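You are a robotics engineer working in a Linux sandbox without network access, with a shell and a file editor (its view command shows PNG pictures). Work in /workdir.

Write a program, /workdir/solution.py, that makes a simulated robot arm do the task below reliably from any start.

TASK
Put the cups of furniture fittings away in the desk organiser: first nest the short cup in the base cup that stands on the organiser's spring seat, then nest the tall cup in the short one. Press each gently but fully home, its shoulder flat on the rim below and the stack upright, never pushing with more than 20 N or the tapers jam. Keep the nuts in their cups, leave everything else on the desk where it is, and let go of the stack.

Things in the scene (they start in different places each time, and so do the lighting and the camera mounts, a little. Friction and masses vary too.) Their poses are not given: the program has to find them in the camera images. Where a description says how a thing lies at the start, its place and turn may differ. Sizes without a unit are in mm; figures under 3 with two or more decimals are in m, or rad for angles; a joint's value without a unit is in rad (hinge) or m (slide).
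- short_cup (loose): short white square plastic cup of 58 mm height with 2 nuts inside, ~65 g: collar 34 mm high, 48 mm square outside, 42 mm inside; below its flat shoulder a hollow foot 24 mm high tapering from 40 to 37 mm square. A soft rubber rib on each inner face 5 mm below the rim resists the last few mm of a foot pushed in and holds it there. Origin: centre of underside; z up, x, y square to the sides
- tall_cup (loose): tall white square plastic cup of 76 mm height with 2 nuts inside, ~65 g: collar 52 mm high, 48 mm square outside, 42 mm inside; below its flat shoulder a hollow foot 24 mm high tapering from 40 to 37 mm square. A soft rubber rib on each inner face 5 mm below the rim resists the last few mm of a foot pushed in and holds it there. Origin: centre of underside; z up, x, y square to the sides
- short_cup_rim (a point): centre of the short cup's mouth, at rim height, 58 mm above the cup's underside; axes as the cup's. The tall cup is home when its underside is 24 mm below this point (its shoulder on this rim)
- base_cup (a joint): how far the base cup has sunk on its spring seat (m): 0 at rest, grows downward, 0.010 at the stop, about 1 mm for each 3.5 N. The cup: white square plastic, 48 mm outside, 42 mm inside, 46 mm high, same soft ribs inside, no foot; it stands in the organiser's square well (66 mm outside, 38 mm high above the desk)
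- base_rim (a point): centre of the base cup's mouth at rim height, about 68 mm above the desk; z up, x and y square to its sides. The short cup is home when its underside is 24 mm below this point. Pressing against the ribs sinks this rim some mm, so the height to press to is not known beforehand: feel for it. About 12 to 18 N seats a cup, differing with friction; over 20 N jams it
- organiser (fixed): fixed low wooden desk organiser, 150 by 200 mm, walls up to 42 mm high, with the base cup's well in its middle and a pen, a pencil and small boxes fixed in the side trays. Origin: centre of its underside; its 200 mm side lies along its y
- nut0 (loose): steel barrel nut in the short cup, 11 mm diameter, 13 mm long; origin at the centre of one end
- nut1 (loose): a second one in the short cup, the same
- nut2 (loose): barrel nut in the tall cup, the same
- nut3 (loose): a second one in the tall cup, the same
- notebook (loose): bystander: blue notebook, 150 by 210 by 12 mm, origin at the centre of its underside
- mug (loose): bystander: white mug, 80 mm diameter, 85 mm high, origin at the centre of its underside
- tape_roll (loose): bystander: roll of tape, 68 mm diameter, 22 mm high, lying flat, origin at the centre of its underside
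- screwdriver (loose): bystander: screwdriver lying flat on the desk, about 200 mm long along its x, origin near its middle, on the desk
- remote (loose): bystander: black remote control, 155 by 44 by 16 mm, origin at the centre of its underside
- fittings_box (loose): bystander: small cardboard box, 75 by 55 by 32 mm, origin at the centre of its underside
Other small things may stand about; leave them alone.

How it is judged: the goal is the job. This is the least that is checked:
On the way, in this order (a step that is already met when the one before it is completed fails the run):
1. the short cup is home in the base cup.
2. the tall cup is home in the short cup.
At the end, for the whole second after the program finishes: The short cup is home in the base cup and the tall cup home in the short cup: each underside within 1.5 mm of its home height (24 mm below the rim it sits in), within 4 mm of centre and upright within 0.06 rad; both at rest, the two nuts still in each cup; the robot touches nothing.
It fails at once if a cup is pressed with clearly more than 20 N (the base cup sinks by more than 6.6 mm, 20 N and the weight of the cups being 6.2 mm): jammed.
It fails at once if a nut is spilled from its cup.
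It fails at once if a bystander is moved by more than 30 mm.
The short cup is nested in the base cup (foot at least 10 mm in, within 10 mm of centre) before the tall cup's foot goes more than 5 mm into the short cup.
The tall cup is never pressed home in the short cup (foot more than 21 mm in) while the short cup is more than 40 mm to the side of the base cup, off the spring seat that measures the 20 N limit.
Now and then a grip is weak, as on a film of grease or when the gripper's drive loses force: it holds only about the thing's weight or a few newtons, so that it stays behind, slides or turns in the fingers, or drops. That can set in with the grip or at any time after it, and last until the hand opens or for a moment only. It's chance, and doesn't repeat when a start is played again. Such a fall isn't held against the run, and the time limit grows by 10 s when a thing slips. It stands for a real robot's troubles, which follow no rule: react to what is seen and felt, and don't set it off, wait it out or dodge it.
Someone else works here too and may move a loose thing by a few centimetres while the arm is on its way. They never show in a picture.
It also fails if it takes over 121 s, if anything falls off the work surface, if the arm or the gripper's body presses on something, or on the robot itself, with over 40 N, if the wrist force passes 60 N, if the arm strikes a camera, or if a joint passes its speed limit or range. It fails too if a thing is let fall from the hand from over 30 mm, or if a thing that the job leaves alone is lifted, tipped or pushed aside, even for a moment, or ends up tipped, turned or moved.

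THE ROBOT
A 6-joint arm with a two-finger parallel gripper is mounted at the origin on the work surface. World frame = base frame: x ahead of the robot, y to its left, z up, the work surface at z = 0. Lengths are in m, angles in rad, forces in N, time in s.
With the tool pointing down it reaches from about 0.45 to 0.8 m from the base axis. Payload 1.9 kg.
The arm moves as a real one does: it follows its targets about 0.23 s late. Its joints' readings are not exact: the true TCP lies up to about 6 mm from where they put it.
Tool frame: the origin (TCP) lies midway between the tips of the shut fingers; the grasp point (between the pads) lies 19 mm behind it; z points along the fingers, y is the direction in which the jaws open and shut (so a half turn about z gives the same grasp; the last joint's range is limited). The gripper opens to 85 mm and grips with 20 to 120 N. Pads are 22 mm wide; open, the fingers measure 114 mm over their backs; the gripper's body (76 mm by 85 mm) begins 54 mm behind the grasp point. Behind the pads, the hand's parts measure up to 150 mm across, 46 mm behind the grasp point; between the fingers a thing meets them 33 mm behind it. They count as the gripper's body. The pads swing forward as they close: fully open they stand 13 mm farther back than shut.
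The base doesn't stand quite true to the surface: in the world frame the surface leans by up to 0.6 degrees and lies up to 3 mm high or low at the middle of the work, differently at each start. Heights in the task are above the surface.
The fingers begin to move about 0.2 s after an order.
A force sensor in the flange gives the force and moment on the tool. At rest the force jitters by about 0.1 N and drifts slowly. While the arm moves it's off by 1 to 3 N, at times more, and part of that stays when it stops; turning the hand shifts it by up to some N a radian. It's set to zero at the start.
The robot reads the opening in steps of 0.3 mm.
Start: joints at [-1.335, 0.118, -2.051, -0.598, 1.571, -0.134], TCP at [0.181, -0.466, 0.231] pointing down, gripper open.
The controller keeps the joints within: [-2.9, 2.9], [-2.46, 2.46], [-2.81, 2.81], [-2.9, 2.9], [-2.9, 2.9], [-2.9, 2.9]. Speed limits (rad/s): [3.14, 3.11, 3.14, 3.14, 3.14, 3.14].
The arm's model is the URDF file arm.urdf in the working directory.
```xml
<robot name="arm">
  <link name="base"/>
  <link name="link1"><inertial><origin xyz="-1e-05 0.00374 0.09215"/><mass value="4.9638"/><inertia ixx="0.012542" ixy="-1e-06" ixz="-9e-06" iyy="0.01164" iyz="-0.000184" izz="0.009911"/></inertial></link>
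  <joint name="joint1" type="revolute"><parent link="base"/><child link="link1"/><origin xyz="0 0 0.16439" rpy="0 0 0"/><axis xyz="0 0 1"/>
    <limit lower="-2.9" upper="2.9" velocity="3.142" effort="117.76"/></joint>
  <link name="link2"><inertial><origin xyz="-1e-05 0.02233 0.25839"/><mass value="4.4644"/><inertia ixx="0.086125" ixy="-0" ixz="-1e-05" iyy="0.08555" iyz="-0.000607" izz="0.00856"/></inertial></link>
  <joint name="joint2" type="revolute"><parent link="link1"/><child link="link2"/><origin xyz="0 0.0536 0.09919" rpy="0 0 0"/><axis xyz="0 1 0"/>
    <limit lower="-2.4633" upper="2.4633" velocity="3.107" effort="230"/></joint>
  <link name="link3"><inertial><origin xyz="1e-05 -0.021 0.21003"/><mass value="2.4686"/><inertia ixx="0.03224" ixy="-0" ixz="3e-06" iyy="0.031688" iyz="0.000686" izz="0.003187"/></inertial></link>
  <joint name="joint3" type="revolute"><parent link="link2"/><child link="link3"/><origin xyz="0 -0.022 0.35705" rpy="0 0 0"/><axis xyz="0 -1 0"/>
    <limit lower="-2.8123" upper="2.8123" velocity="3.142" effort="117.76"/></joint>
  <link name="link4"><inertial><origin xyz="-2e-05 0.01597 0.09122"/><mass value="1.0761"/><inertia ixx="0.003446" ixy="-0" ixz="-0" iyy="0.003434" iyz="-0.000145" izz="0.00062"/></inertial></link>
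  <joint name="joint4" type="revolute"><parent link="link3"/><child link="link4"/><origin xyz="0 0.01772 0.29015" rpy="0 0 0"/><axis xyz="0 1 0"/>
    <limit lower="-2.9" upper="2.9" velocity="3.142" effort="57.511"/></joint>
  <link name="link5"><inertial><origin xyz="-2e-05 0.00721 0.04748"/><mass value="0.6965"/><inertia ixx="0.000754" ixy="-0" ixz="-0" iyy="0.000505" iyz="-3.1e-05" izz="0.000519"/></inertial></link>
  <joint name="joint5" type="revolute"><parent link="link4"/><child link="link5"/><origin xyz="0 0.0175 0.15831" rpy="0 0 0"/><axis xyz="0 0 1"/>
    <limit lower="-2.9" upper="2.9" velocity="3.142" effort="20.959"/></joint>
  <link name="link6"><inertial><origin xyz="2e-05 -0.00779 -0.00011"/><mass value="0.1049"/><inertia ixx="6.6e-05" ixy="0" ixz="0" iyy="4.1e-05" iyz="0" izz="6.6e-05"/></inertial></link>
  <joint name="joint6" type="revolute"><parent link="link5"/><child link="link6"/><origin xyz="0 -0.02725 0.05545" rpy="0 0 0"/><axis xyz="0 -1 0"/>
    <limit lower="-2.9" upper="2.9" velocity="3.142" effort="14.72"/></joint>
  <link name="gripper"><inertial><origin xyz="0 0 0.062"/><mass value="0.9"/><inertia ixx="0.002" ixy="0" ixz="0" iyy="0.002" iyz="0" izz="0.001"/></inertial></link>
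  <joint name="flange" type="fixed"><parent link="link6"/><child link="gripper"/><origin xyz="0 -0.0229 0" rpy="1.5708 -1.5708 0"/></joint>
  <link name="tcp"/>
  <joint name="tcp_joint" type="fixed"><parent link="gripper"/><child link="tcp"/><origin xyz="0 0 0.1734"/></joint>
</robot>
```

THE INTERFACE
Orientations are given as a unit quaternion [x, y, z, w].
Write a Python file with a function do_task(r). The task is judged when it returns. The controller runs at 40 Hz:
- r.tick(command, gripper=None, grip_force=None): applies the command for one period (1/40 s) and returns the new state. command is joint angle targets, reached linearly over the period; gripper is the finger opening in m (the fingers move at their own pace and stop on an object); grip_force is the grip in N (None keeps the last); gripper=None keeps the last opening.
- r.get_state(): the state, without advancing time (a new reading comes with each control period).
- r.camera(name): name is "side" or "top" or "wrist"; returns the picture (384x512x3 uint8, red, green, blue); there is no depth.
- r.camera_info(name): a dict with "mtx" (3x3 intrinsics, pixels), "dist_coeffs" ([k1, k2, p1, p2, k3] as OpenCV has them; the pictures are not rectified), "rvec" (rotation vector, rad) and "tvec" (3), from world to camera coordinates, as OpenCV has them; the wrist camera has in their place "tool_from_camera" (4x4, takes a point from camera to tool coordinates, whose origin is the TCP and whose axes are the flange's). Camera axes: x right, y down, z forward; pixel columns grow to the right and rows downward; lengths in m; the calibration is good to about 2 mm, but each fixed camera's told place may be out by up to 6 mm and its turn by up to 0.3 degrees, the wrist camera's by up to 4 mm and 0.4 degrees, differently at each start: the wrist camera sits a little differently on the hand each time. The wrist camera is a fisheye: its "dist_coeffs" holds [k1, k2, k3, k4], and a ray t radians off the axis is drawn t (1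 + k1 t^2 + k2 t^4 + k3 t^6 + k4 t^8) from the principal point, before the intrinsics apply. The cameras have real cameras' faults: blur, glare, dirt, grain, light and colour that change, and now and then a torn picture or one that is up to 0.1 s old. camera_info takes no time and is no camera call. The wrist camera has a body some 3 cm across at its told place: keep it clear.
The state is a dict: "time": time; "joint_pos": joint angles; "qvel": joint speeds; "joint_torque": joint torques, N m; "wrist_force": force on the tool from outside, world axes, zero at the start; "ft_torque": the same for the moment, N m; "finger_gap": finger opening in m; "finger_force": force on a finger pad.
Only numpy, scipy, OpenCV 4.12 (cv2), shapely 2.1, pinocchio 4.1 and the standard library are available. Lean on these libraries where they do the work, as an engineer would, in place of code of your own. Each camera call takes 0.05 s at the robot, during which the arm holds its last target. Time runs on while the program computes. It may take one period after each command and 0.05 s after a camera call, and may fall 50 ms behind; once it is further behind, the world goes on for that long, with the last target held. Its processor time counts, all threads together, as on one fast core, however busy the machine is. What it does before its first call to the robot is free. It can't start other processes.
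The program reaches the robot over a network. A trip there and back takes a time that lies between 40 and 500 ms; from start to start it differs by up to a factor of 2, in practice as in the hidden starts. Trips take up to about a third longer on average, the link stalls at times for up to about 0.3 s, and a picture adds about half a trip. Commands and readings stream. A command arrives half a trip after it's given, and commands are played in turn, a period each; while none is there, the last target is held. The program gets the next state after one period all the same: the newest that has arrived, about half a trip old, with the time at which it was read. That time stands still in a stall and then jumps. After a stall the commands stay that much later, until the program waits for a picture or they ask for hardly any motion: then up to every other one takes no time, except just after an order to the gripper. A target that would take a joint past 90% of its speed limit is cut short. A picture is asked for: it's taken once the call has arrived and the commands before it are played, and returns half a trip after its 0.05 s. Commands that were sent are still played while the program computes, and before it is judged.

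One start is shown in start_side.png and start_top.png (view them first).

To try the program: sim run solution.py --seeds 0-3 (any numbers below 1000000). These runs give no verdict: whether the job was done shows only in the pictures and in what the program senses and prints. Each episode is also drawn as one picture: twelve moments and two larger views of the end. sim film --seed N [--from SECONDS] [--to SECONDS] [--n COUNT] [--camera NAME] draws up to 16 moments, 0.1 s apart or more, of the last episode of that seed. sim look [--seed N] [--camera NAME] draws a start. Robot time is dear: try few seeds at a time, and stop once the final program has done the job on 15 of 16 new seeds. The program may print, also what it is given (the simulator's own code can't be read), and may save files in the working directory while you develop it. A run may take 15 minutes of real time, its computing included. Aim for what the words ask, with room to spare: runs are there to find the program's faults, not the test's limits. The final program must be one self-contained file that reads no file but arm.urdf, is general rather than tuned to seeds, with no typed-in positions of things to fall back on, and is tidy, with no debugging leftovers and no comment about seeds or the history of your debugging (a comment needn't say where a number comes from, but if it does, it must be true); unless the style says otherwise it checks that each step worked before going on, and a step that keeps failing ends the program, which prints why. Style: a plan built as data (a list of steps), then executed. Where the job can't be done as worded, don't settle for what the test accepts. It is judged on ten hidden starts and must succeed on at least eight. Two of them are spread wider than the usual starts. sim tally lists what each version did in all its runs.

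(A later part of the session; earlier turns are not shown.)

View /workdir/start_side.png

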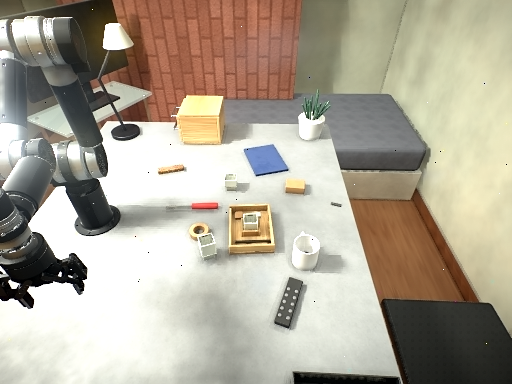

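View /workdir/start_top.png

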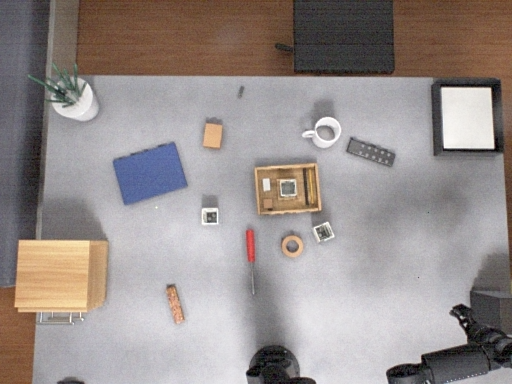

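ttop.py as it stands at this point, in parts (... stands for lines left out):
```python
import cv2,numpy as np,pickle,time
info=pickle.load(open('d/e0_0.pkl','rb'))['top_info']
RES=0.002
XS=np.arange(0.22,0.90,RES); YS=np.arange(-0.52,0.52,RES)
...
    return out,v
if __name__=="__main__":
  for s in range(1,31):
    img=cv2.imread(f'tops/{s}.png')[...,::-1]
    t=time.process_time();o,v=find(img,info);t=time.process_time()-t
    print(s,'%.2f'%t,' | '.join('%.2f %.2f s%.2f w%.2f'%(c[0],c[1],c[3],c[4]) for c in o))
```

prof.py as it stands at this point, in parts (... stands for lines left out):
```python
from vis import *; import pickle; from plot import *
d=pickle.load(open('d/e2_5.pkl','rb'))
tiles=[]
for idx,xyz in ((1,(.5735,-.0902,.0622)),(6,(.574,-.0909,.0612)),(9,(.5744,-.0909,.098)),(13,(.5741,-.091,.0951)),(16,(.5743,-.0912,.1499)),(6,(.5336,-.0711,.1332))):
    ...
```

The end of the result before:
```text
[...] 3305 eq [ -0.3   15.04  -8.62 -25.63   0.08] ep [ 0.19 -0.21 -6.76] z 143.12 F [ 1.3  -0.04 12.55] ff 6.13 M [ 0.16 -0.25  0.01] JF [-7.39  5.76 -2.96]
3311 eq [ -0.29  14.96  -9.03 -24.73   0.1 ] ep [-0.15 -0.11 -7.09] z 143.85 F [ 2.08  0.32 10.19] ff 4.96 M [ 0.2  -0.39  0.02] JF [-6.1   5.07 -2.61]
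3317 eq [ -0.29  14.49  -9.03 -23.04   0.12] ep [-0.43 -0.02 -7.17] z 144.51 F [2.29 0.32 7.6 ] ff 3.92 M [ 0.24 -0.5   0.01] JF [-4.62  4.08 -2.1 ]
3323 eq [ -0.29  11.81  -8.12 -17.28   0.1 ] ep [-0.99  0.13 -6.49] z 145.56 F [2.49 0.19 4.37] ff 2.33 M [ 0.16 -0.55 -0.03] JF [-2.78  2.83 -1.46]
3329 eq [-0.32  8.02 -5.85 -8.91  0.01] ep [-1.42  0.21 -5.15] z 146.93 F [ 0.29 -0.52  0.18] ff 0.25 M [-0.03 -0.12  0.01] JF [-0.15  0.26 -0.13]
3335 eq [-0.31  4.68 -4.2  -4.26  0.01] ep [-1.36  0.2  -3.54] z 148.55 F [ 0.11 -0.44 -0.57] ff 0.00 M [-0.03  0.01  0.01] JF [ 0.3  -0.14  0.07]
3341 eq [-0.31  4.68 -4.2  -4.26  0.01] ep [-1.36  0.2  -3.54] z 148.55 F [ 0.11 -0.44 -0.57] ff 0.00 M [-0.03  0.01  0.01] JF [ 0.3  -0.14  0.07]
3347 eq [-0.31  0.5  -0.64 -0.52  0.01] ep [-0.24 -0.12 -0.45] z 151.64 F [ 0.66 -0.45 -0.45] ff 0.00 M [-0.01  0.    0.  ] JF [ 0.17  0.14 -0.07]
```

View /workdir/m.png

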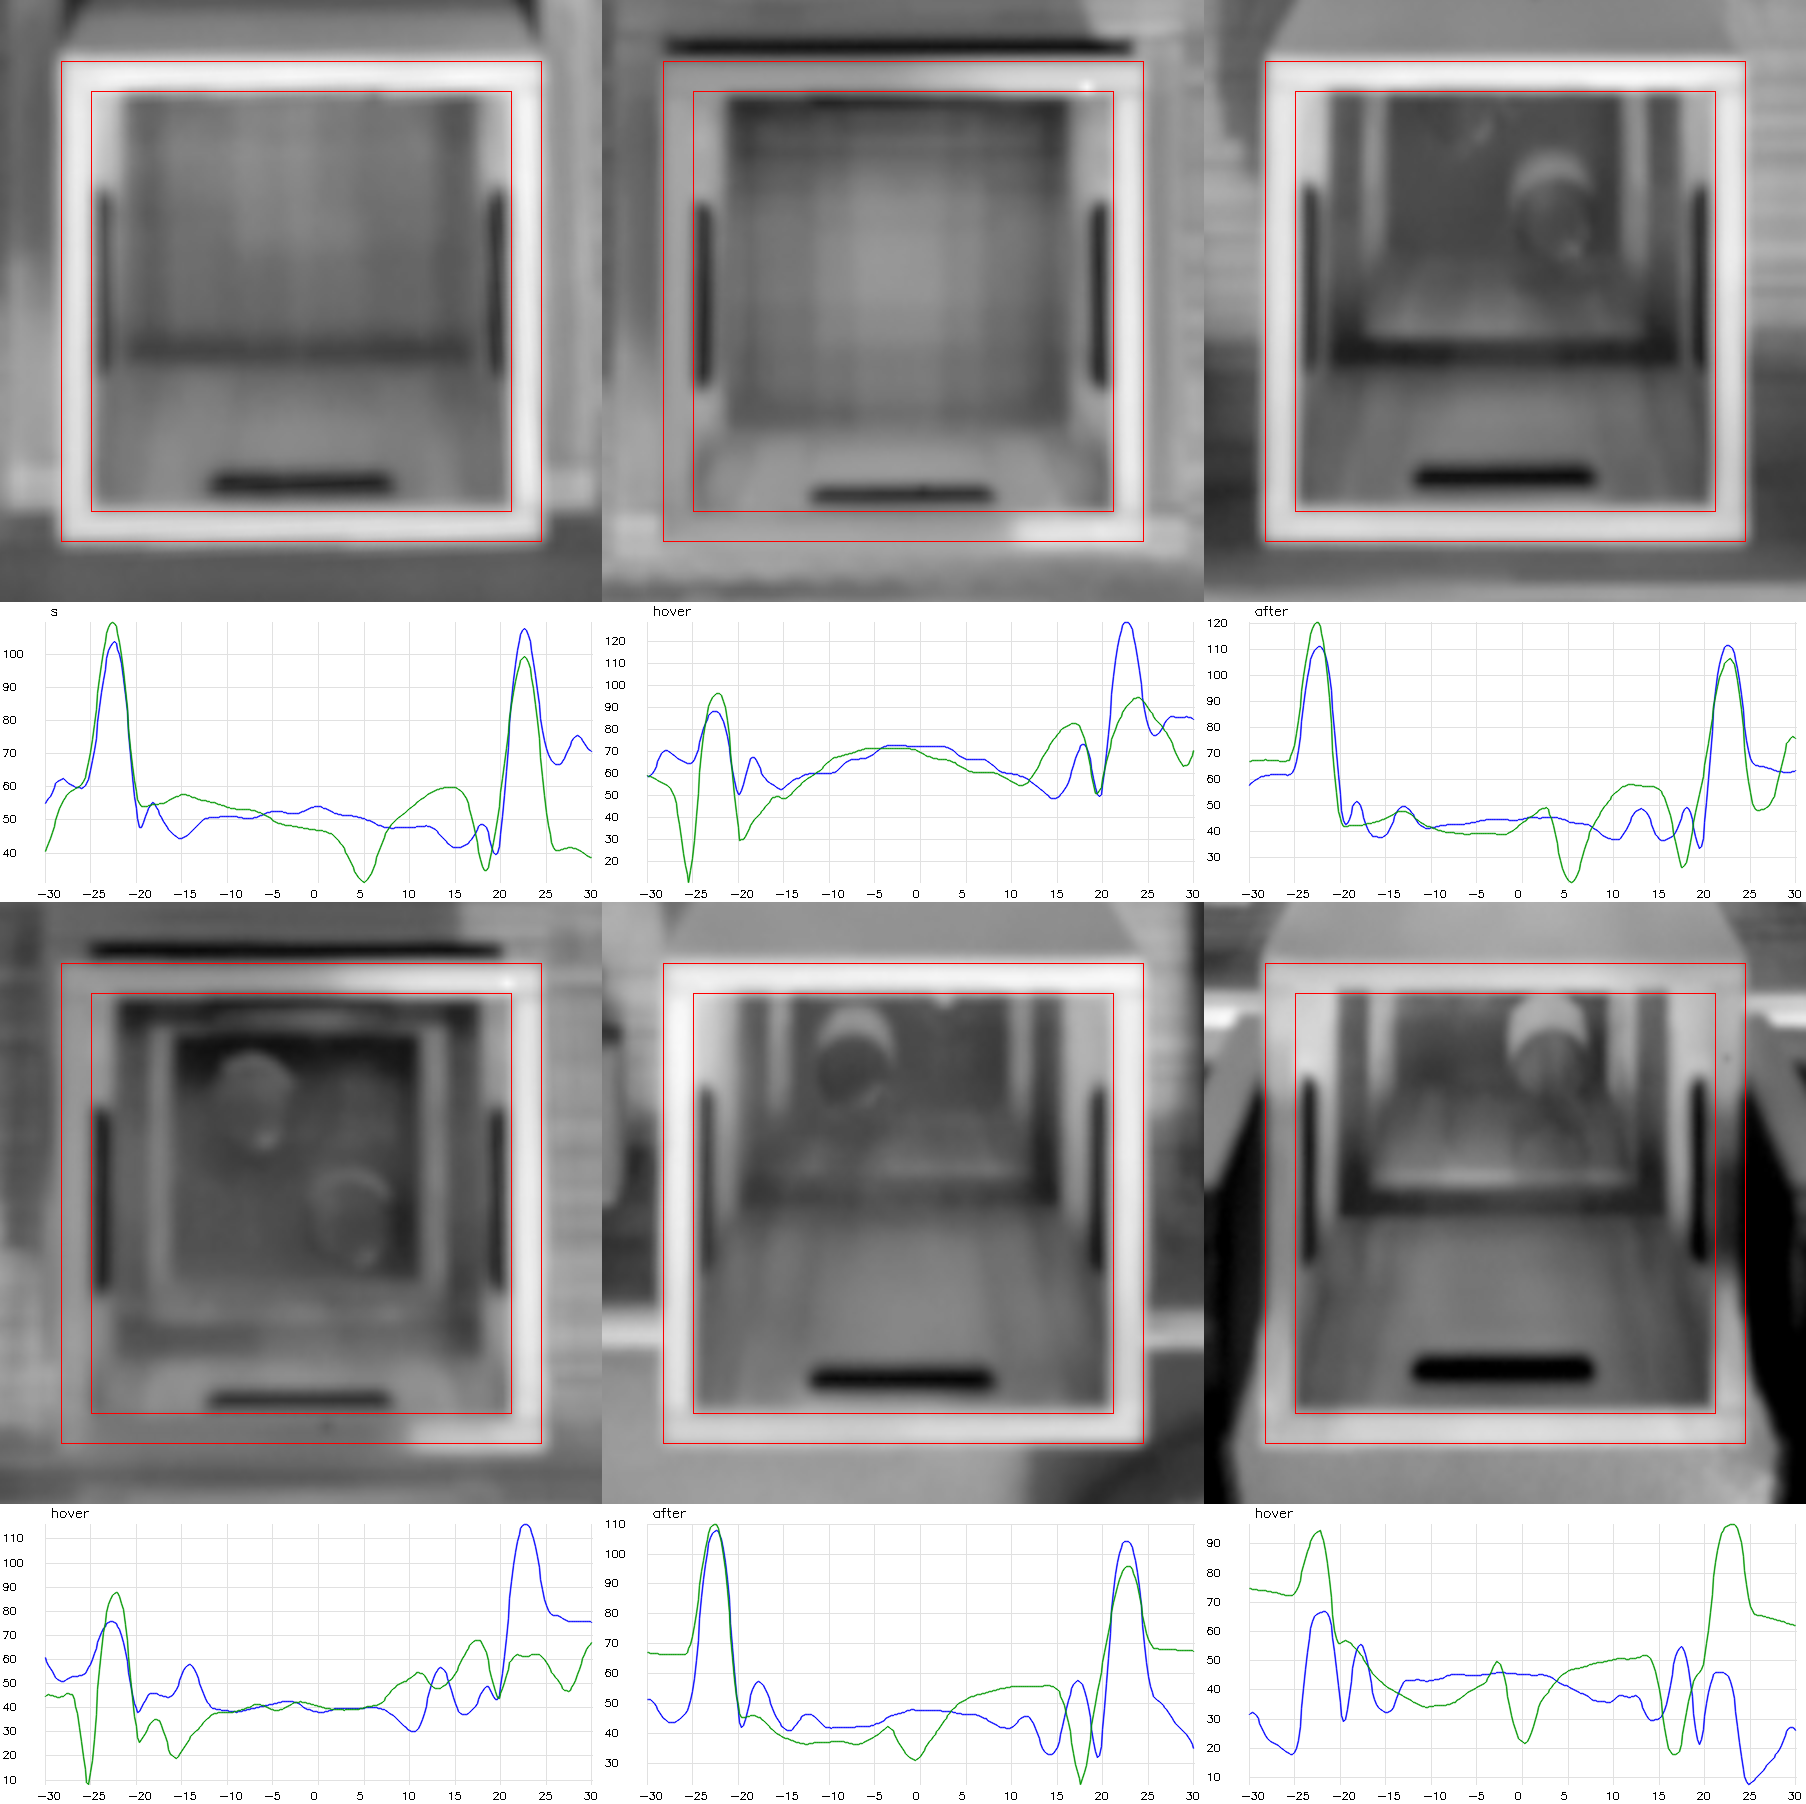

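```bash
cd /workdir; cat > solution.py <<'E'
"""Nest the short cup in the organiser's base cup, then the tall cup in the short one.

The top camera says roughly where things are, the wrist camera measures the cups'
square rims, and heights in the stack are taken by touch.  Each cup is set into the
mouth below it and let go, so that it centres itself on the ribs; the fingertips then
press on its rim.  (Held in the stiff grip, a cup a hair off centre binds on one rib.)

Poses are 4x4 matrices in the world frame; units are m, rad, N and s.
"""
from collections import deque
from dataclasses import dataclass
from typing import Callable

import cv2
import numpy as np
import pinocchio as pin
from scipy.optimize import least_squares
from scipy.spatial.transform import Rotation
from shapely import affinity
from shapely.geometry import Point, box

# The things.
FOOT = 0.024
WALL = 0.003
RIM_MID = 0.0225                    # from a cup's axis to the middle of its wall
CUP_WIDTH = 0.048
HEIGHT = {"short": 0.058, "tall": 0.076}
BASE_RIM_HEIGHT = 0.068
ORGANISER_SIZE = (0.150, 0.200)
ORGANISER_HEIGHT = 0.042
MUG_RADIUS, MUG_HEIGHT = 0.040, 0.085
SPRING = 3500.0                     # N/m, the seat under the base cup
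CUP_WEIGHT = 0.64

# The robot.
DT = 1 / 40
JOINT_LIMITS = np.array([2.9, 2.46, 2.81, 2.9, 2.9, 2.9])
JOINT_GIVE = np.array([0, 1 / 4000, 1 / 2000, 1 / 1150, 0, 0])       # rad per N m of load
JOINT_DEADBAND = np.array([0, 0.006, 0.006, 0.006, 0, 0])   # lost on reversing under load
OPEN = 0.085
GRIP_FORCE = 60.0
REACH = (0.33, 0.86)                # distances from the base at which things are sought

# The way of working.
TRAVEL_HEIGHT = 0.15
VIEW_DISTANCE = 0.030               # TCP above a rim while the rim is measured
GRIP_DEPTH = 0.023                  # TCP below the rim of a held cup
RELEASE_GAP = 0.008                 # a cup is let go this far above home, just over the ribs
PRESS_OPENING = 0.038               # puts a fingertip on each of two opposite walls
PRESS_FORCE = 17.5
FORCE_CAP = 18.0
HOME_TOLERANCE = 0.0008
MAX_TRIES = 4

DOWN = np.diag([1.0, -1.0, -1.0, 1.0])
UP = np.array([0.0, 0.0, 1.0])


class StepFailed(Exception):
    """A step's check did not pass."""


# ------------------------------------------------------------------ geometry

def pose(xyz, yaw=0.0):
    T = np.eye(4)
    T[:3, :3] = Rotation.from_euler("z", yaw).as_matrix()
    T[:3, 3] = xyz
    return T


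def apply(T, points):
    return points @ T[:3, :3].T + T[:3, 3]


def yaw_of(T):
    return np.arctan2(T[1, 0], T[0, 0])


def tilt_of(T):
    return np.arccos(min(abs(T[2, 2]), 1.0))


def raised(T, height):
    return pose(height * UP) @ T


def nearest_yaw(yaw, wanted, period=np.pi / 2):
    return wanted + (yaw - wanted + period / 2) % period - period / 2


def turned_towards(rim, wanted):
    """The same square rim, described with its x axis as near `wanted` as it can be."""
    return rim @ pose(0, nearest_yaw(yaw_of(rim), wanted) - yaw_of(rim))


def tool_over(rim, height):
    """Tool pointing down, square to `rim` and `height` above its centre."""
    return pose(rim[:3, 3] + height * UP, yaw_of(rim)) @ DOWN


def side_distance(a, b):
    return np.linalg.norm(a[:2, 3] - b[:2, 3])


def rectangle(size, xy, yaw):
    shape = box(-size[0] / 2, -size[1] / 2, size[0] / 2, size[1] / 2)
    return affinity.translate(affinity.rotate(shape, yaw, use_radians=True), *xy)


# -------------------------------------------------------------------- vision

class Picture:
    """A camera image that can be sampled at world points; `tool` is given for the wrist's."""

    def __init__(self, rgb, info, tool=None):
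        self.rgb = rgb.astype(np.float32)
        self.grey = self.rgb @ np.float32([0.15, 0.45, 0.4])    # little red: white against wood
        self.matrix = np.asarray(info["mtx"], float)
        self.distortion = np.asarray(info["dist_coeffs"], float)
        self.tool = tool
        if tool is None:
            self.from_world = pose(info["tvec"])
            self.from_world[:3, :3] = Rotation.from_rotvec(info["rvec"]).as_matrix()
        else:
            self.from_world = np.linalg.inv(tool @ info["tool_from_camera"])

    def sample(self, image, points):
        """Values of `image` at a (rows, columns, 3) array of world points."""
        p = apply(self.from_world, points).reshape(-1, 1, 3)
        p[..., 2] = np.maximum(p[..., 2], 1e-3)
        if self.tool is None:
            uv = cv2.projectPoints(p, np.zeros(3), np.zeros(3), self.matrix, self.distortion)[0]
        else:
            uv = cv2.fisheye.distortPoints(p[..., :2] / p[..., 2:], self.matrix, self.distortion)
        uv = uv.reshape(*points.shape[:2], 2).astype(np.float32)
        return cv2.remap(image, uv, None, cv2.INTER_LINEAR, borderMode=cv2.BORDER_REPLICATE)


def grid(centre, half_size, step):
    """A level grid of points about `centre`; rows run along x and columns along y."""
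    nx, ny = (round(half / step) for half in np.broadcast_to(half_size, 2))
    x, y = np.mgrid[-nx:nx + 1, -ny:ny + 1] * step
    return np.dstack([x, y, np.zeros_like(x)]) + centre


class DeskMap:
    """A picture redrawn as a plan of the reachable desk, for finding things roughly."""

    STEP = 0.0025

    def __init__(self, picture, height):
        self.points = grid([0.56, 0.0, height], (0.40, 0.60), self.STEP)
        radius = np.linalg.norm(self.points[..., :2], axis=2)
        self.reachable = (radius > REACH[0]) & (radius < REACH[1]) & (self.points[..., 0] > 0.25)
        rgb = picture.sample(picture.rgb, self.points) + 1
        rgb /= np.median(rgb[self.reachable], axis=0)
        self.white = rgb.min(axis=2)
        warmth = (rgb[..., 0] - rgb[..., 2]) / (rgb.sum(axis=2) + 0.2)
        self.wood = np.clip(cv2.GaussianBlur(warmth, (0, 0), 1) / 0.1, 0, 1)

    def _match(self, image, shape, half_size, yaws, method=cv2.TM_CCOEFF_NORMED):
        """Best match of the template `shape(x, y)` at each point, and the yaw that gives it."""
        offsets = grid(0, half_size, self.STEP)
        padded = np.pad(image, len(offsets) // 2, mode="edge")
        scores = []
        for yaw in yaws:
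            x, y, _ = np.moveaxis(apply(pose(0, -yaw), offsets), 2, 0)
            scores.append(cv2.matchTemplate(padded, shape(x, y).astype(np.float32), method))
        best = np.where(self.reachable, np.max(scores, axis=0), -1)
        return best, np.asarray(yaws)[np.argmax(scores, axis=0)]

    def _peak(self, score):
        return np.unravel_index(score.argmax(), score.shape)

    def organiser(self):
        """Pose of the organiser (a wooden rectangle with bare desk around it), or None."""
        def shape(x, y):
            out = np.maximum(abs(x) - ORGANISER_SIZE[0] / 2, abs(y) - ORGANISER_SIZE[1] / 2)
            inside, border = out < 0, (out > 0) & (out < 0.02)
            return inside / inside.sum() - border / border.sum()

        score, yaw = self._match(self.wood, shape, 0.15, np.radians(range(0, 180, 6)), cv2.TM_CCORR)
        at = self._peak(score)
        return pose(self.points[at], yaw[at]) if score[at] > 0.2 else None

    def mug(self):
        """Centre of the best bright, colourless ring of the mug's size."""
        def shape(x, y):
            return np.exp(-0.5 * ((np.hypot(x, y) - MUG_RADIUS + 0.003) / 0.004) ** 2)

        score, _ = self._match(self.white, shape, 0.055, [0.0])
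        return self.points[self._peak(score - cv2.blur(self.wood, (35, 35)))][:2]

    def cups(self, count):
        """Poses of the likeliest cups (bright squares, dark inside, not brown), best first."""
        def shape(x, y):
            out = np.maximum(abs(x), abs(y))
            return (np.exp(-0.5 * ((out - RIM_MID) / 0.003) ** 2)
                    - 0.6 / (1 + np.exp((out - 0.017) / 0.0015)))

        score, yaw = self._match(self.white, shape, 0.035, np.radians(np.arange(0, 90, 7.5)))
        score = score - 0.6 * cv2.blur(self.wood, (19, 19))
        found = []
        while len(found) < count and score.max() > 0.45:
            at = self._peak(score)
            found.append(pose(self.points[at], yaw[at]))
            score[np.linalg.norm(self.points - self.points[at], axis=2) < CUP_WIDTH] = -1
        return found


def search_rim(picture, centre, heights, reach):
    """The level square of four thin bright lines that shows best within `reach` of `centre`."""
    step = 0.001
    across = np.float32([-1, -1, 0, 2, 2, 0, -1, -1]) / 4
    along = np.full(39, 1 / 39, np.float32)
    best_score, best = -1.0, None
    for z in heights:
        points = grid([*centre, z], reach + 0.035, step)
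        view = picture.sample(picture.grey, points)
        view = cv2.GaussianBlur(np.log(view + 0.2 * view.mean() + 1), (0, 0), 0.8)
        in_reach = np.linalg.norm(points[..., :2] - centre, axis=2) <= reach
        mid = len(view) // 2
        for degrees in range(0, 90, 4):
            turn = cv2.getRotationMatrix2D((mid, mid), -degrees, 1)
            turned = cv2.warpAffine(view, turn, view.shape, borderMode=cv2.BORDER_REPLICATE)
            score = in_reach
            for axis, kernels in enumerate([(along, across), (across, along)]):
                line = np.clip(cv2.sepFilter2D(turned, -1, *kernels), 0, 0.5)
                score = score * np.roll(line, 22, axis) * np.roll(line, -23, axis)
            i, j = np.unravel_index(score.argmax(), score.shape)
            if score[i, j] > best_score:
                best_score = score[i, j]
                best = (pose([*centre, z], np.radians(degrees))
                        @ pose([(i - mid) * step, (j - mid) * step, 0]))
    return best, best_score ** 0.25


# Stations along the middle of a rim, six to a side, in the rim's own frame.
NORMALS = np.repeat([[1.0, 0, 0], [0, 1, 0], [-1, 0, 0], [0, -1, 0]], 6, axis=0)
TANGENTS = np.cross(UP, NORMALS)
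STATIONS = NORMALS * RIM_MID + TANGENTS * np.tile(np.linspace(-0.016, 0.016, 6), 4)[:, None]


def wall_offsets(picture, rim, reach):
    """At each station, how far outward the wall's bright top shows, and how clearly."""
    step = 0.00025
    n = round((reach + WALL / 2) / step)
    across = np.arange(-n, n + 1) * step
    along = np.linspace(-0.003, 0.003, 7)
    points = (STATIONS[:, None, None] + TANGENTS[:, None, None] * along[:, None, None]
              + NORMALS[:, None, None] * across[:, None])
    values = picture.sample(picture.grey, apply(rim, points).reshape(-1, len(across), 3))
    profiles = values.reshape(points.shape[:3]).mean(axis=1)
    slope = np.gradient(cv2.GaussianBlur(profiles, (9, 1), 1.5), axis=1)
    width = round(WALL / step)
    response = slope[:, :-width] - slope[:, width:]     # a rise and, a wall further, a fall
    peak = response[:, 1:-1].argmax(axis=1) + 1
    before, top, after = (response[np.arange(len(peak)), peak + k] for k in (-1, 0, 1))
    fraction = np.clip(0.5 * (before - after) / np.minimum(before - 2 * top + after, -1e-9), -1, 1)
    return across[peak] + WALL / 2 + step * fraction, top


def fit_rim(picture, rim, free_tilt=False):
    """Refine a rim's pose; also returns the share of stations that agree with it."""
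    def nudge(x):                                       # x in mm and centiradians
        T = pose(x[:3] / 1000)
        tilt = x[4:] if free_tilt else (0, 0)
        T[:3, :3] = Rotation.from_rotvec(np.r_[tilt, x[3]] / 100).as_matrix()
        return T

    def misses(x, eye, rays):                           # in mm, in the nudged rim's plane
        back = np.linalg.inv(nudge(x))
        eye, rays = apply(back, eye), rays @ back[:3, :3].T
        hits = eye - rays * (eye[2] / rays[:, 2:])
        return ((hits * NORMALS).sum(axis=1) - RIM_MID) * 1000

    for reach in (0.003, 0.002, 0.0018):
        offsets, clarity = wall_offsets(picture, rim, reach)
        weights = np.sqrt(np.clip(clarity / max(np.median(clarity), 1e-6), 0, 1))
        eye = np.linalg.inv(picture.from_world @ rim)[:3, 3]
        rays = STATIONS + NORMALS * offsets[:, None] - eye
        x = least_squares(lambda x: weights * misses(x, eye, rays), np.zeros(6 if free_tilt else 4),
                          loss="cauchy", f_scale=0.3, xtol=1e-3, ftol=1e-3).x
        rim = rim @ nudge(x)
    return rim, np.mean((abs(misses(x, eye, rays)) < 0.5) & (clarity > 0))


def find_rim(picture, centre, heights, reach):
    """Pose of the cup rim near `centre`, or None.  It is taken as level unless clearly not."""
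    rough, score = search_rim(picture, centre, heights, reach)
    if score < 0.1:
        return None
    rim, agreement = fit_rim(picture, rough)
    tilted, tilted_agreement = fit_rim(picture, rim, free_tilt=True)
    if tilt_of(tilted) > 0.07 and tilted_agreement >= agreement:
        rim, agreement = tilted, tilted_agreement
    return rim if agreement > 0.6 else None


# --------------------------------------------------------------------- robot

class Robot:
    """Straight-line moves, force-limited descents, the gripper and the cameras."""

    def __init__(self, link):
        self.link = link
        self.model = pin.buildModelFromUrdf("arm.urdf")
        self.data = self.model.createData()
        self.tcp = self.model.getFrameId("tcp")
        self.wrist_info = dict(link.camera_info("wrist"))
        self.state = link.get_state()
        self.joints = np.array(self.state["joint_pos"], float)
        self.target = self.tool()
        self.bracing = np.zeros(6)      # added to the joint targets while pushing
        self.lift_forces = deque([self.state["wrist_force"][2]], maxlen=8)

    def _frame(self, joints):
        pin.framesForwardKinematics(self.model, self.data, np.asarray(joints, float))
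        return self.data.oMf[self.tcp]

    def _solve(self, target):
        joints = self.joints.copy()
        for _ in range(30):
            error = pin.log6(self._frame(joints).actInv(pin.SE3(target))).vector
            if np.linalg.norm(error) < 1e-6 and np.all(abs(joints) < JOINT_LIMITS):
                return joints
            J = pin.computeFrameJacobian(self.model, self.data, joints, self.tcp)
            joints += np.linalg.solve(J.T @ J + 1e-6 * np.eye(6), J.T @ error)
        raise StepFailed(f"{target[:3, 3].round(3)} is out of reach")

    def tool(self):
        """The tool's pose by the newest joint readings."""
        return self._frame(self.state["joint_pos"]).homogeneous.copy()

    def tick(self, target=None, **gripper):
        if target is not None:
            self.joints, self.target = self._solve(target), target
        self.state = self.link.tick(self.joints + self.bracing, **gripper)
        self.lift_forces.append(self.state["wrist_force"][2])

    def wait(self, seconds, until=lambda: False):
        for _ in range(round(seconds / DT)):
            if until():
                return True
            self.tick()
        return False

    def settle(self, tolerance=0.0015):
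        def arrived():
            error = pin.log6(pin.SE3(np.linalg.inv(self.target) @ self.tool()))
            return (np.linalg.norm(error.linear) < tolerance
                    and np.linalg.norm(error.angular) < 6 * tolerance)
        self.wait(2.5, arrived)

    def move(self, goal, speed=0.35, turn_speed=1.6):
        """Straight to `goal` with a smooth start and stop; speeds are the peaks."""
        start = self.target
        shift = goal[:3, 3] - start[:3, 3]
        spin = nearest_yaw(yaw_of(goal), self._bearing(goal), 2 * np.pi) \
            - nearest_yaw(yaw_of(start), self._bearing(start), 2 * np.pi)
        lean = pin.log3((pose(0, spin) @ start)[:3, :3].T @ goal[:3, :3])
        length, angle = np.linalg.norm(shift), abs(spin) + np.linalg.norm(lean)
        seconds = max(1.5 * length / speed, 1.5 * angle / turn_speed, 2.2 * length ** 0.5, DT)
        for u in np.linspace(0, 1, int(np.ceil(seconds / DT)) + 1)[1:]:
            u = u * u * (3 - 2 * u)
            target = pose(start[:3, 3] + u * shift, u * spin)
            target[:3, :3] = target[:3, :3] @ start[:3, :3] @ pin.exp3(u * lean)
            self.tick(target)

    @staticmethod
    def _bearing(T):
        """Direction of `T` from the base: the yaw at which the last joint is mid-range."""
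        return np.arctan2(T[1, 3], T[0, 3])

    def rise_to(self, z, speed=0.25):
        if z > self.target[2, 3]:
            self.move(raised(self.target, z - self.target[2, 3]), speed)

    def travel(self, goal, height, speed=0.35):
        """To `goal` without passing below `height` on the way."""
        if side_distance(goal, self.target) > 0.03:
            self.rise_to(height)
            self.move(raised(goal, max(height - goal[2, 3], 0)), speed)
        self.move(goal, speed)

    def lower(self, floor, stop_force, on_fingertips=False):
        """Down to the height `floor`, or until the load reaches `stop_force`; returns the load.

        The target never leads the measured height by more than would load the spring
        seat to FORCE_CAP, so the cap holds however late the readings come.  The joints
        are braced against the load, which would otherwise bow the hand outward.
        """
        self.settle(0.0006)
        self.wait(0.2)
        zero = np.mean(self.lift_forces)
        creep, top_speed = 0.00025, 0.02

        def load():
            wrist = np.mean(list(self.lift_forces)[-3:]) - zero
            return max(wrist, 2 * self.state["finger_force"]) if on_fingertips else wrist

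        deadline = self.state["time"] + 12
        while load() < stop_force and self.state["time"] < deadline:
            z, measured = self.target[2, 3], self.tool()[2, 3]
            if z <= floor + 1e-6 and measured < floor + 0.001:
                break
            allowed = min(measured - (FORCE_CAP - load()) / SPRING, z - creep * DT)
            J = pin.computeFrameJacobian(self.model, self.data, self.joints, self.tcp,
                                         pin.LOCAL_WORLD_ALIGNED)
            self.bracing = -JOINT_GIVE * J[2] * max(load(), 0)
            self.tick(raised(self.target, max(allowed, z - top_speed * DT, floor) - z))
        if load() >= stop_force:
            self.wait(0.8)
        else:
            self.bracing = np.zeros(6)
        return load()

    def lift_off(self, height):
        """Straight up from a push, taking up the joints' deadband so as not to drag sideways."""
        start, braced = self.target, self.bracing
        slack = JOINT_DEADBAND * np.sign(self._solve(raised(start, height)) - self.joints)
        for u in np.linspace(0, 1, 25)[1:]:
            self.bracing = braced * max(1 - 2 * u, 0) + slack * min(6 * u, 1, 4 * (1 - u))
            self.tick(raised(start, height * u * u * (3 - 2 * u)))

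    def set_fingers(self, opening):
        self.tick(gripper=opening, grip_force=GRIP_FORCE)
        if not self.wait(2.5, lambda: abs(self.state["finger_gap"] - opening) < 0.002):
            raise StepFailed("the fingers are blocked")

    def grip(self):
        self.tick(gripper=0.0, grip_force=GRIP_FORCE)
        self.wait(2.0, lambda: self.state["finger_gap"] < CUP_WIDTH + 0.001)
        self.wait(0.2)

    def holds_cup(self):
        return abs(self.state["finger_gap"] - CUP_WIDTH) < 0.004

    def grip_is_firm(self):
        return self.holds_cup() and self.state["finger_force"] > GRIP_FORCE / 2

    def top_picture(self):
        return Picture(self.link.camera("top"), self.link.camera_info("top"))

    def wrist_picture(self):
        self.settle()
        rgb = self.link.camera("wrist")
        self.state = self.link.get_state()
        return Picture(rgb, self.wrist_info, self.tool())

    def see_rim(self, near, heights, reach, pictures=2):
        """The rim within `reach` of the pose `near`, its x axis turned like the tool's, or None."""
        for _ in range(pictures):
            rim = find_rim(self.wrist_picture(), near[:2, 3], heights, reach)
            if rim is not None:
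                return turned_towards(rim, yaw_of(self.target))
        return None

    def correct_wrist_camera(self, error):
        """Take out `error`, by which the camera sees things displaced in the tool frame."""
        self.wrist_info["tool_from_camera"] = pose(-error) @ self.wrist_info["tool_from_camera"]


# ----------------------------------------------------------------------- job

class Job:
    """What is known of the desk, and the steps that the plan is made of."""

    def __init__(self, robot):
        self.robot = robot
        self.rims = {}          # last known rim pose of "base", "short" and "tall"
        self.organiser = None
        self.mug = None
        self.cup_guesses = []
        self.picked_at = None   # tool pose in which the held cup was gripped

    # Finding things.

    def overviews(self):
        """Pictures of the whole desk: from the top camera, then from the raised wrist."""
        yield self.robot.top_picture()
        for y in (0.0, 0.25, -0.25):
            self.robot.travel(pose([0.52, y, 0.32]) @ DOWN, 0.25)
            yield self.robot.wrist_picture()

    def look_at(self, guess, reach):
        """Go above a cup's likely place and return its rim, or None."""
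        robot = self.robot
        guess = turned_towards(guess, robot._bearing(guess))
        z = guess[2, 3]
        robot.travel(tool_over(guess, max(TRAVEL_HEIGHT - z, 0.05)), TRAVEL_HEIGHT)
        return robot.see_rim(guess, (z - 0.014, z - 0.002, z + 0.010), reach)

    def hunt_cups(self, guesses, known):
        """Yield the rims of loose cups other than those in `known`, widening the search."""
        def rounds():
            yield guesses
            for picture in self.overviews():
                yield DeskMap(picture, BASE_RIM_HEIGHT).cups(4)

        def is_new(T, others):
            return all(side_distance(T, other) > 0.04 for other in others)

        known, tried = list(known), []
        for candidates in rounds():
            for guess in candidates:
                if is_new(guess, known + tried):
                    tried.append(guess)
                    rim = self.look_at(guess, 0.07)
                    if rim is not None and is_new(rim, known):
                        known.append(rim)
                        yield rim

    def survey(self):
        """Find the organiser and the mug, and the likely places of the cups."""
        for picture in self.overviews():
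            self.organiser = DeskMap(picture, ORGANISER_HEIGHT).organiser()
            if self.organiser is not None:
                self.rims["base"] = raised(self.organiser, BASE_RIM_HEIGHT - ORGANISER_HEIGHT)
                self.mug = DeskMap(picture, MUG_HEIGHT).mug()
                self.cup_guesses = DeskMap(picture, BASE_RIM_HEIGHT).cups(4)
                return
        raise StepFailed("the organiser is nowhere to be seen")

    def identify_cups(self):
        """Visit both loose cups and tell them apart by height."""
        guesses = [T for T in self.cup_guesses if side_distance(T, self.organiser) > 0.08]
        guesses[:2] = sorted(guesses[:2], key=lambda T: side_distance(T, self.robot.target))
        hunt = self.hunt_cups(guesses, [self.rims["base"]])
        rims = [rim for _, rim in zip(HEIGHT, hunt)]
        if len(rims) < 2:
            raise StepFailed(f"only {len(rims)} of the two cups found")
        short, tall = sorted(rims, key=lambda T: T[2, 3])
        if abs(tall[2, 3] - short[2, 3] - (HEIGHT["tall"] - HEIGHT["short"])) > 0.011:
            raise StepFailed("the two cups found are not a short and a tall one")
        self.rims.update(short=short, tall=tall)

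    def sight_base(self):
        """Measure the base rim twice, a quarter turn apart, which also locates the camera."""
        robot = self.robot
        guess = turned_towards(self.rims["base"], robot._bearing(self.rims["base"]))
        quarter = np.copysign(np.pi / 2, yaw_of(robot.target) - yaw_of(guess))
        robot.travel(tool_over(guess @ pose(0, quarter), 0.04), TRAVEL_HEIGHT)
        first = robot.see_rim(guess, guess[2, 3] + np.array([-0.008, 0.004]), 0.04)
        if first is None:
            raise StepFailed("no base cup seen in the organiser")
        first_tool = robot.target
        robot.move(tool_over(first @ pose(0, -quarter), VIEW_DISTANCE))
        second = robot.see_rim(first, [first[2, 3]], 0.02)
        if second is None:
            raise StepFailed("the base cup was lost from sight")
        error = np.linalg.solve((first_tool - robot.target)[:2, :2], (first - second)[:2, 3])
        if np.linalg.norm(error) > 0.009:
            raise StepFailed("the two views of the base cup disagree")
        robot.correct_wrist_camera(np.r_[error, 0])
        self.rims["base"] = pose(-robot.target[:3, :2] @ error) @ second

    # Feeling and pressing.

    def push_on(self, rim, clearance, force):
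        """Push on a rim with the fingertips; returns the load and the rim's unloaded height."""
        robot = self.robot
        robot.tick(gripper=PRESS_OPENING)
        robot.move(tool_over(rim, clearance))
        robot.set_fingers(PRESS_OPENING)
        load = robot.lower(rim[2, 3] - clearance - 0.012, force, on_fingertips=True)
        height = robot.tool()[2, 3] + load / SPRING
        robot.lift_off(0.016)
        robot.tick(gripper=OPEN)
        if load < force - 2:
            raise StepFailed(f"the fingertips met only {load:.1f} N")
        return load, height

    def feel_base(self):
        """Take the base rim's height by touch; from here on the camera's heights match it."""
        base = self.rims["base"]
        _, height = self.push_on(base, 0.006, 4.0)
        error = base[2, 3] - height
        if abs(error) > 0.010:
            raise StepFailed("the base rim is not where it was seen")
        self.robot.correct_wrist_camera(-error * UP)
        self.rims = {name: raised(rim, -error) for name, rim in self.rims.items()}

    def home(self, cup, below):
        """Pose of the rim of `cup` when it is home in `below`, at rest."""
        rim = self.rims[below]
        return pose(rim[:3, 3] + (HEIGHT[cup] - FOOT - CUP_WEIGHT / SPRING) * UP, yaw_of(rim))

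    def view_stacked(self, cup, below):
        """The rim of `cup`, checked to be standing in the mouth of `below`."""
        home = self.home(cup, below)
        self.robot.tick(gripper=OPEN)
        self.robot.move(tool_over(home, VIEW_DISTANCE + 0.004))
        rim = self.robot.see_rim(home, home[2, 3] + np.array([0.003, 0.018]), 0.02, pictures=3)
        if rim is None:
            raise StepFailed(f"the {cup} cup is not seen on the stack")
        self.rims[cup] = rim
        if side_distance(rim, home) > 0.006 or rim[2, 3] - home[2, 3] > FOOT / 2:
            raise StepFailed(f"the {cup} cup does not sit in the {below} cup")
        return rim

    def press_home(self, cup, below):
        home, rim = self.home(cup, below), self.rims[cup]
        over = pose([*(rim[:2, 3] + home[:2, 3]) / 2, rim[2, 3]], yaw_of(home))
        load, height = self.push_on(over, 0.004, PRESS_FORCE)
        self.rims[cup] = raised(home, height - home[2, 3])
        gap = height - home[2, 3]
        print(f"  pressed with {load:.1f} N; {gap * 1000:+.2f} mm from home")
        if abs(gap) > HOME_TOLERANCE:
            raise StepFailed(f"the {cup} cup is not home")

    def inspect(self, cup, below):
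        """With the hand clear, see that the top of the stack is centred, upright and down."""
        rim, home = self.view_stacked(cup, below), self.home(cup, below)
        off, high = side_distance(rim, home), rim[2, 3] - home[2, 3]
        print(f"  seen {off * 1000:.1f} mm off centre, {high * 1000:+.1f} mm from home")
        if off > 0.003 or high > 0.003:
            raise StepFailed(f"the {cup} cup does not look home")

    # Picking and placing.

    def roomiest_turn(self, cup, rim):
        """`rim` turned so that the open fingers have the most room on either side of it."""
        obstacles = [Point(self.mug).buffer(MUG_RADIUS + 0.025),        # with its handle
                     rectangle(ORGANISER_SIZE, self.organiser[:2, 3], yaw_of(self.organiser))]
        obstacles += [rectangle((CUP_WIDTH, CUP_WIDTH), T[:2, 3], yaw_of(T))
                      for name, T in self.rims.items() if name != cup]

        def merit(option):
            fingers = rectangle((0.03, 0.125), option[:2, 3], yaw_of(option))
            room = sum(min(fingers.distance(o), 0.02) - fingers.intersection(o).area / 0.03
                       for o in obstacles)
            turn = abs(nearest_yaw(yaw_of(option), 0, 2 * np.pi) - yaw_of(self.rims["base"]))
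            return room - 0.002 * turn

        rim = turned_towards(rim, self.robot._bearing(rim))
        return max((rim @ pose(0, k * np.pi / 2) for k in (-1, 0, 1)), key=merit)

    def locate(self, cup):
        """Find a cup afresh, starting where it was last known to be."""
        self.robot.set_fingers(OPEN)
        others = [rim for name, rim in self.rims.items() if name != cup]
        rim = next(self.hunt_cups([self.rims[cup]], others), None)
        if rim is None:
            raise StepFailed(f"the {cup} cup is not to be found standing upright")
        self.rims[cup] = rim

    def grasp(self, cup):
        """Close in on a cup, following it if it has been moved, and grip its collar."""
        robot = self.robot
        for _ in range(MAX_TRIES):
            expected = self.roomiest_turn(cup, self.rims[cup])
            robot.move(tool_over(expected, 0.012))
            rim = robot.see_rim(expected, [expected[2, 3]], 0.06)
            if rim is None:
                raise StepFailed(f"the {cup} cup is no longer there")
            self.rims[cup] = rim
            if side_distance(rim, expected) < 0.008:
                break
        else:
            raise StepFailed(f"the {cup} cup does not stay in one place")
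        self.picked_at = rim @ pose(-GRIP_DEPTH * UP) @ DOWN
        robot.move(raised(self.picked_at, 0.012), 0.1)
        if robot.lower(self.picked_at[2, 3], 6.0) >= 6.0:
            robot.lift_off(0.03)
            raise StepFailed("the fingers met something on the way down")
        robot.grip()
        if not robot.grip_is_firm():
            robot.set_fingers(OPEN)
            raise StepFailed("the grip is empty or weak")

    def held_rim(self):
        """The held cup's rim in the tool frame, or None if the hand has lost the cup."""
        robot = self.robot
        expected = robot.target @ DOWN @ pose(GRIP_DEPTH * UP)
        rim = robot.see_rim(expected, expected[2, 3] - np.array([0, 0.008, 0.016]), 0.012)
        if rim is None or not robot.holds_cup():
            return None
        return np.linalg.inv(robot.tool()) @ rim

    def put_back(self, cup, slip):
        """Stand the held cup, which has slid down by `slip`, where it was picked up."""
        robot = self.robot
        robot.travel(raised(self.picked_at, slip + 0.004), robot.target[2, 3], 0.2)
        robot.lower(self.picked_at[2, 3], 3.0)
        robot.set_fingers(OPEN)
        robot.lift_off(0.03)

    def lift(self, cup):
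        """Lift a little and see that the cup has come along without slipping."""
        robot = self.robot
        robot.move(raised(self.picked_at, 0.012), 0.05)
        held = self.held_rim()
        slip = GRIP_DEPTH if held is None else held[2, 3] + GRIP_DEPTH
        if slip > 0.004 or tilt_of(held) > 0.07 or not robot.grip_is_firm():
            self.put_back(cup, min(slip, 0.008))
            raise StepFailed("the grip is weak or the cup slips in it")

    def carry(self, cup, below):
        """Over to the stack, high enough to clear it even if the cup slides in the fingers."""
        robot = self.robot
        above = tool_over(self.home(cup, below), FOOT + 0.022 - GRIP_DEPTH)
        robot.travel(above, above[2, 3], 0.2)

    def set_in(self, cup, below):
        """Lower the held cup's foot into the mouth of `below` and let go."""
        robot = self.robot
        held = self.held_rim()
        if held is None:
            if robot.holds_cup():
                self.put_back(cup, GRIP_DEPTH)
            raise StepFailed(f"the {cup} cup has slipped out of place or dropped")
        seated = self.home(cup, below) @ np.linalg.inv(held)
        robot.move(raised(seated, FOOT + 0.002), 0.08)
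        robot.lower(seated[2, 3] + RELEASE_GAP, 4.0)
        if robot.tool()[2, 3] - seated[2, 3] > FOOT / 2 + 0.003:
            robot.lift_off(0.025)
            self.put_back(cup, GRIP_DEPTH)
            raise StepFailed("the foot caught on the rim")
        self.rims[cup] = raised(self.home(cup, below), RELEASE_GAP)
        robot.set_fingers(OPEN)
        robot.bracing = np.zeros(6)

    def withdraw(self):
        self.robot.move(raised(self.robot.target, 0.04))
        self.robot.settle(0.005)


# ---------------------------------------------------------------------- plan

@dataclass(frozen=True)
class Step:
    name: str
    action: Callable
    args: tuple = ()
    on_failure: str = ""        # the step to go back to; by default the same one


def nesting_steps(cup, below):
    locate, check = f"locate the {cup} cup", f"check that the {cup} cup sits in the {below} cup"
    return [
        Step(locate, Job.locate, (cup,)),
        Step(f"grasp the {cup} cup", Job.grasp, (cup,), locate),
        Step(f"lift the {cup} cup", Job.lift, (cup,), locate),
        Step(f"carry the {cup} cup", Job.carry, (cup, below), locate),
        Step(f"set the {cup} cup in", Job.set_in, (cup, below), locate),
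        Step(check, Job.view_stacked, (cup, below), locate),
        Step(f"press the {cup} cup home", Job.press_home, (cup, below), check),
        Step(f"inspect the {cup} cup", Job.inspect, (cup, below), check),
    ]


PLAN = [
    Step("survey the desk", Job.survey),
    Step("identify the cups", Job.identify_cups, on_failure="survey the desk"),
    Step("sight the base cup", Job.sight_base),
    Step("feel the base cup", Job.feel_base, on_failure="sight the base cup"),
    *nesting_steps("short", "base"),
    *nesting_steps("tall", "short"),
    Step("withdraw", Job.withdraw),
]


def execute(plan, job):
    """Run the steps in order, going back where one fails, until one has failed too often."""
    names = [step.name for step in plan]
    failures = dict.fromkeys(names, 0)
    index = 0
    while index < len(plan):
        step = plan[index]
        print(f"{job.robot.state['time']:5.1f} s  {step.name}")
        try:
            step.action(job, *step.args)
            index += 1
        except StepFailed as reason:
            failures[step.name] += 1
            if failures[step.name] == MAX_TRIES:
                print(f"Giving up: '{step.name}' failed {MAX_TRIES} times; last: {reason}.")
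                return
            print(f"  failed: {reason}")
            index = names.index(step.on_failure or step.name)
    print("Done: both cups are home.")


def do_task(r):
    execute(PLAN, Job(Robot(r)))
E
cat > tt.py <<'E'
import solution as S, pickle, cv2, numpy as np, time
info=pickle.load(open('d/e0_0.pkl','rb'))['top_info']
tiles=[]
for s in range(1,31):
    img=cv2.imread(f'tops/{s}.png'); p=S.Picture(img[...,::-1],info); t=time.process_time()
    o=S.DeskMap(p,.042).organiser(); m=S.DeskMap(p,.085).mug(); c=S.DeskMap(p,.068).cups(4); t=time.process_time()-t
    px=lambda P:tuple(cv2.projectPoints(np.array([P],float),info['rvec'],info['tvec'],info['mtx'],None)[0].ravel().round().astype(int))
    img=np.clip(img*(120/np.median(img)),0,255).astype(np.uint8)
    if o is not None: cv2.polylines(img,[np.array([px([*q,.042]) for q in S.rectangle(S.ORGANISER_SIZE,o[:2,3],S.yaw_of(o)).exterior.coords])],1,(0,255,0))
    cv2.circle(img,px([*m,.085]),18,(255,0,255))
    for i,k in enumerate(c): cv2.circle(img,px(k[:3,3]),14,(0,0,255) if i<2 else (0,255,255))
    tiles.append(img[70:310,100:420])
print(t)
cv2.imwrite('m.png',np.vstack([np.hstack(tiles[i:i+6]) for i in range(0,30,6)]))
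d=pickle.load(open('d/e2_5.pkl','rb'))
for idx,xyz in ((1,(.5735,-.0902,.0622)),(6,(.574,-.0909,.0612)),(9,(.5744,-.0909,.098)),(13,(.5741,-.091,.0951)),(16,(.5743,-.0912,.1499)),(6,(.5336,-.0711,.1332))):
    im,T,tag=d['shots'][idx]; p=S.Picture(im,d['wi'],T); R,a=S.fit_rim(p,S.pose(xyz,np.radians(65-90))); G,b=S.fit_rim(p,R,True); print(tag,R[:3,3].round(4),a,S.tilt_of(G),b)
E
python3 tt.py
```

View /workdir/m.png

```text
0.3030527770000013
s [ 0.5735 -0.0902  0.0623] 1.0 0.02396582211850758 1.0
hover [ 0.574  -0.0909  0.0613] 0.7916666666666666 0.13309300141392313 0.875
after [ 0.5745 -0.0909  0.0981] 1.0 0.028807997938863485 1.0
hover [ 0.5741 -0.091   0.0953] 0.8333333333333334 0.22648888331624703 0.875
after [ 0.5743 -0.0912  0.15  ] 1.0 0.011897464219891145 1.0
hover [ 0.5336 -0.0711  0.1332] 0.875 0.042489209160237504 0.9166666666666666
```

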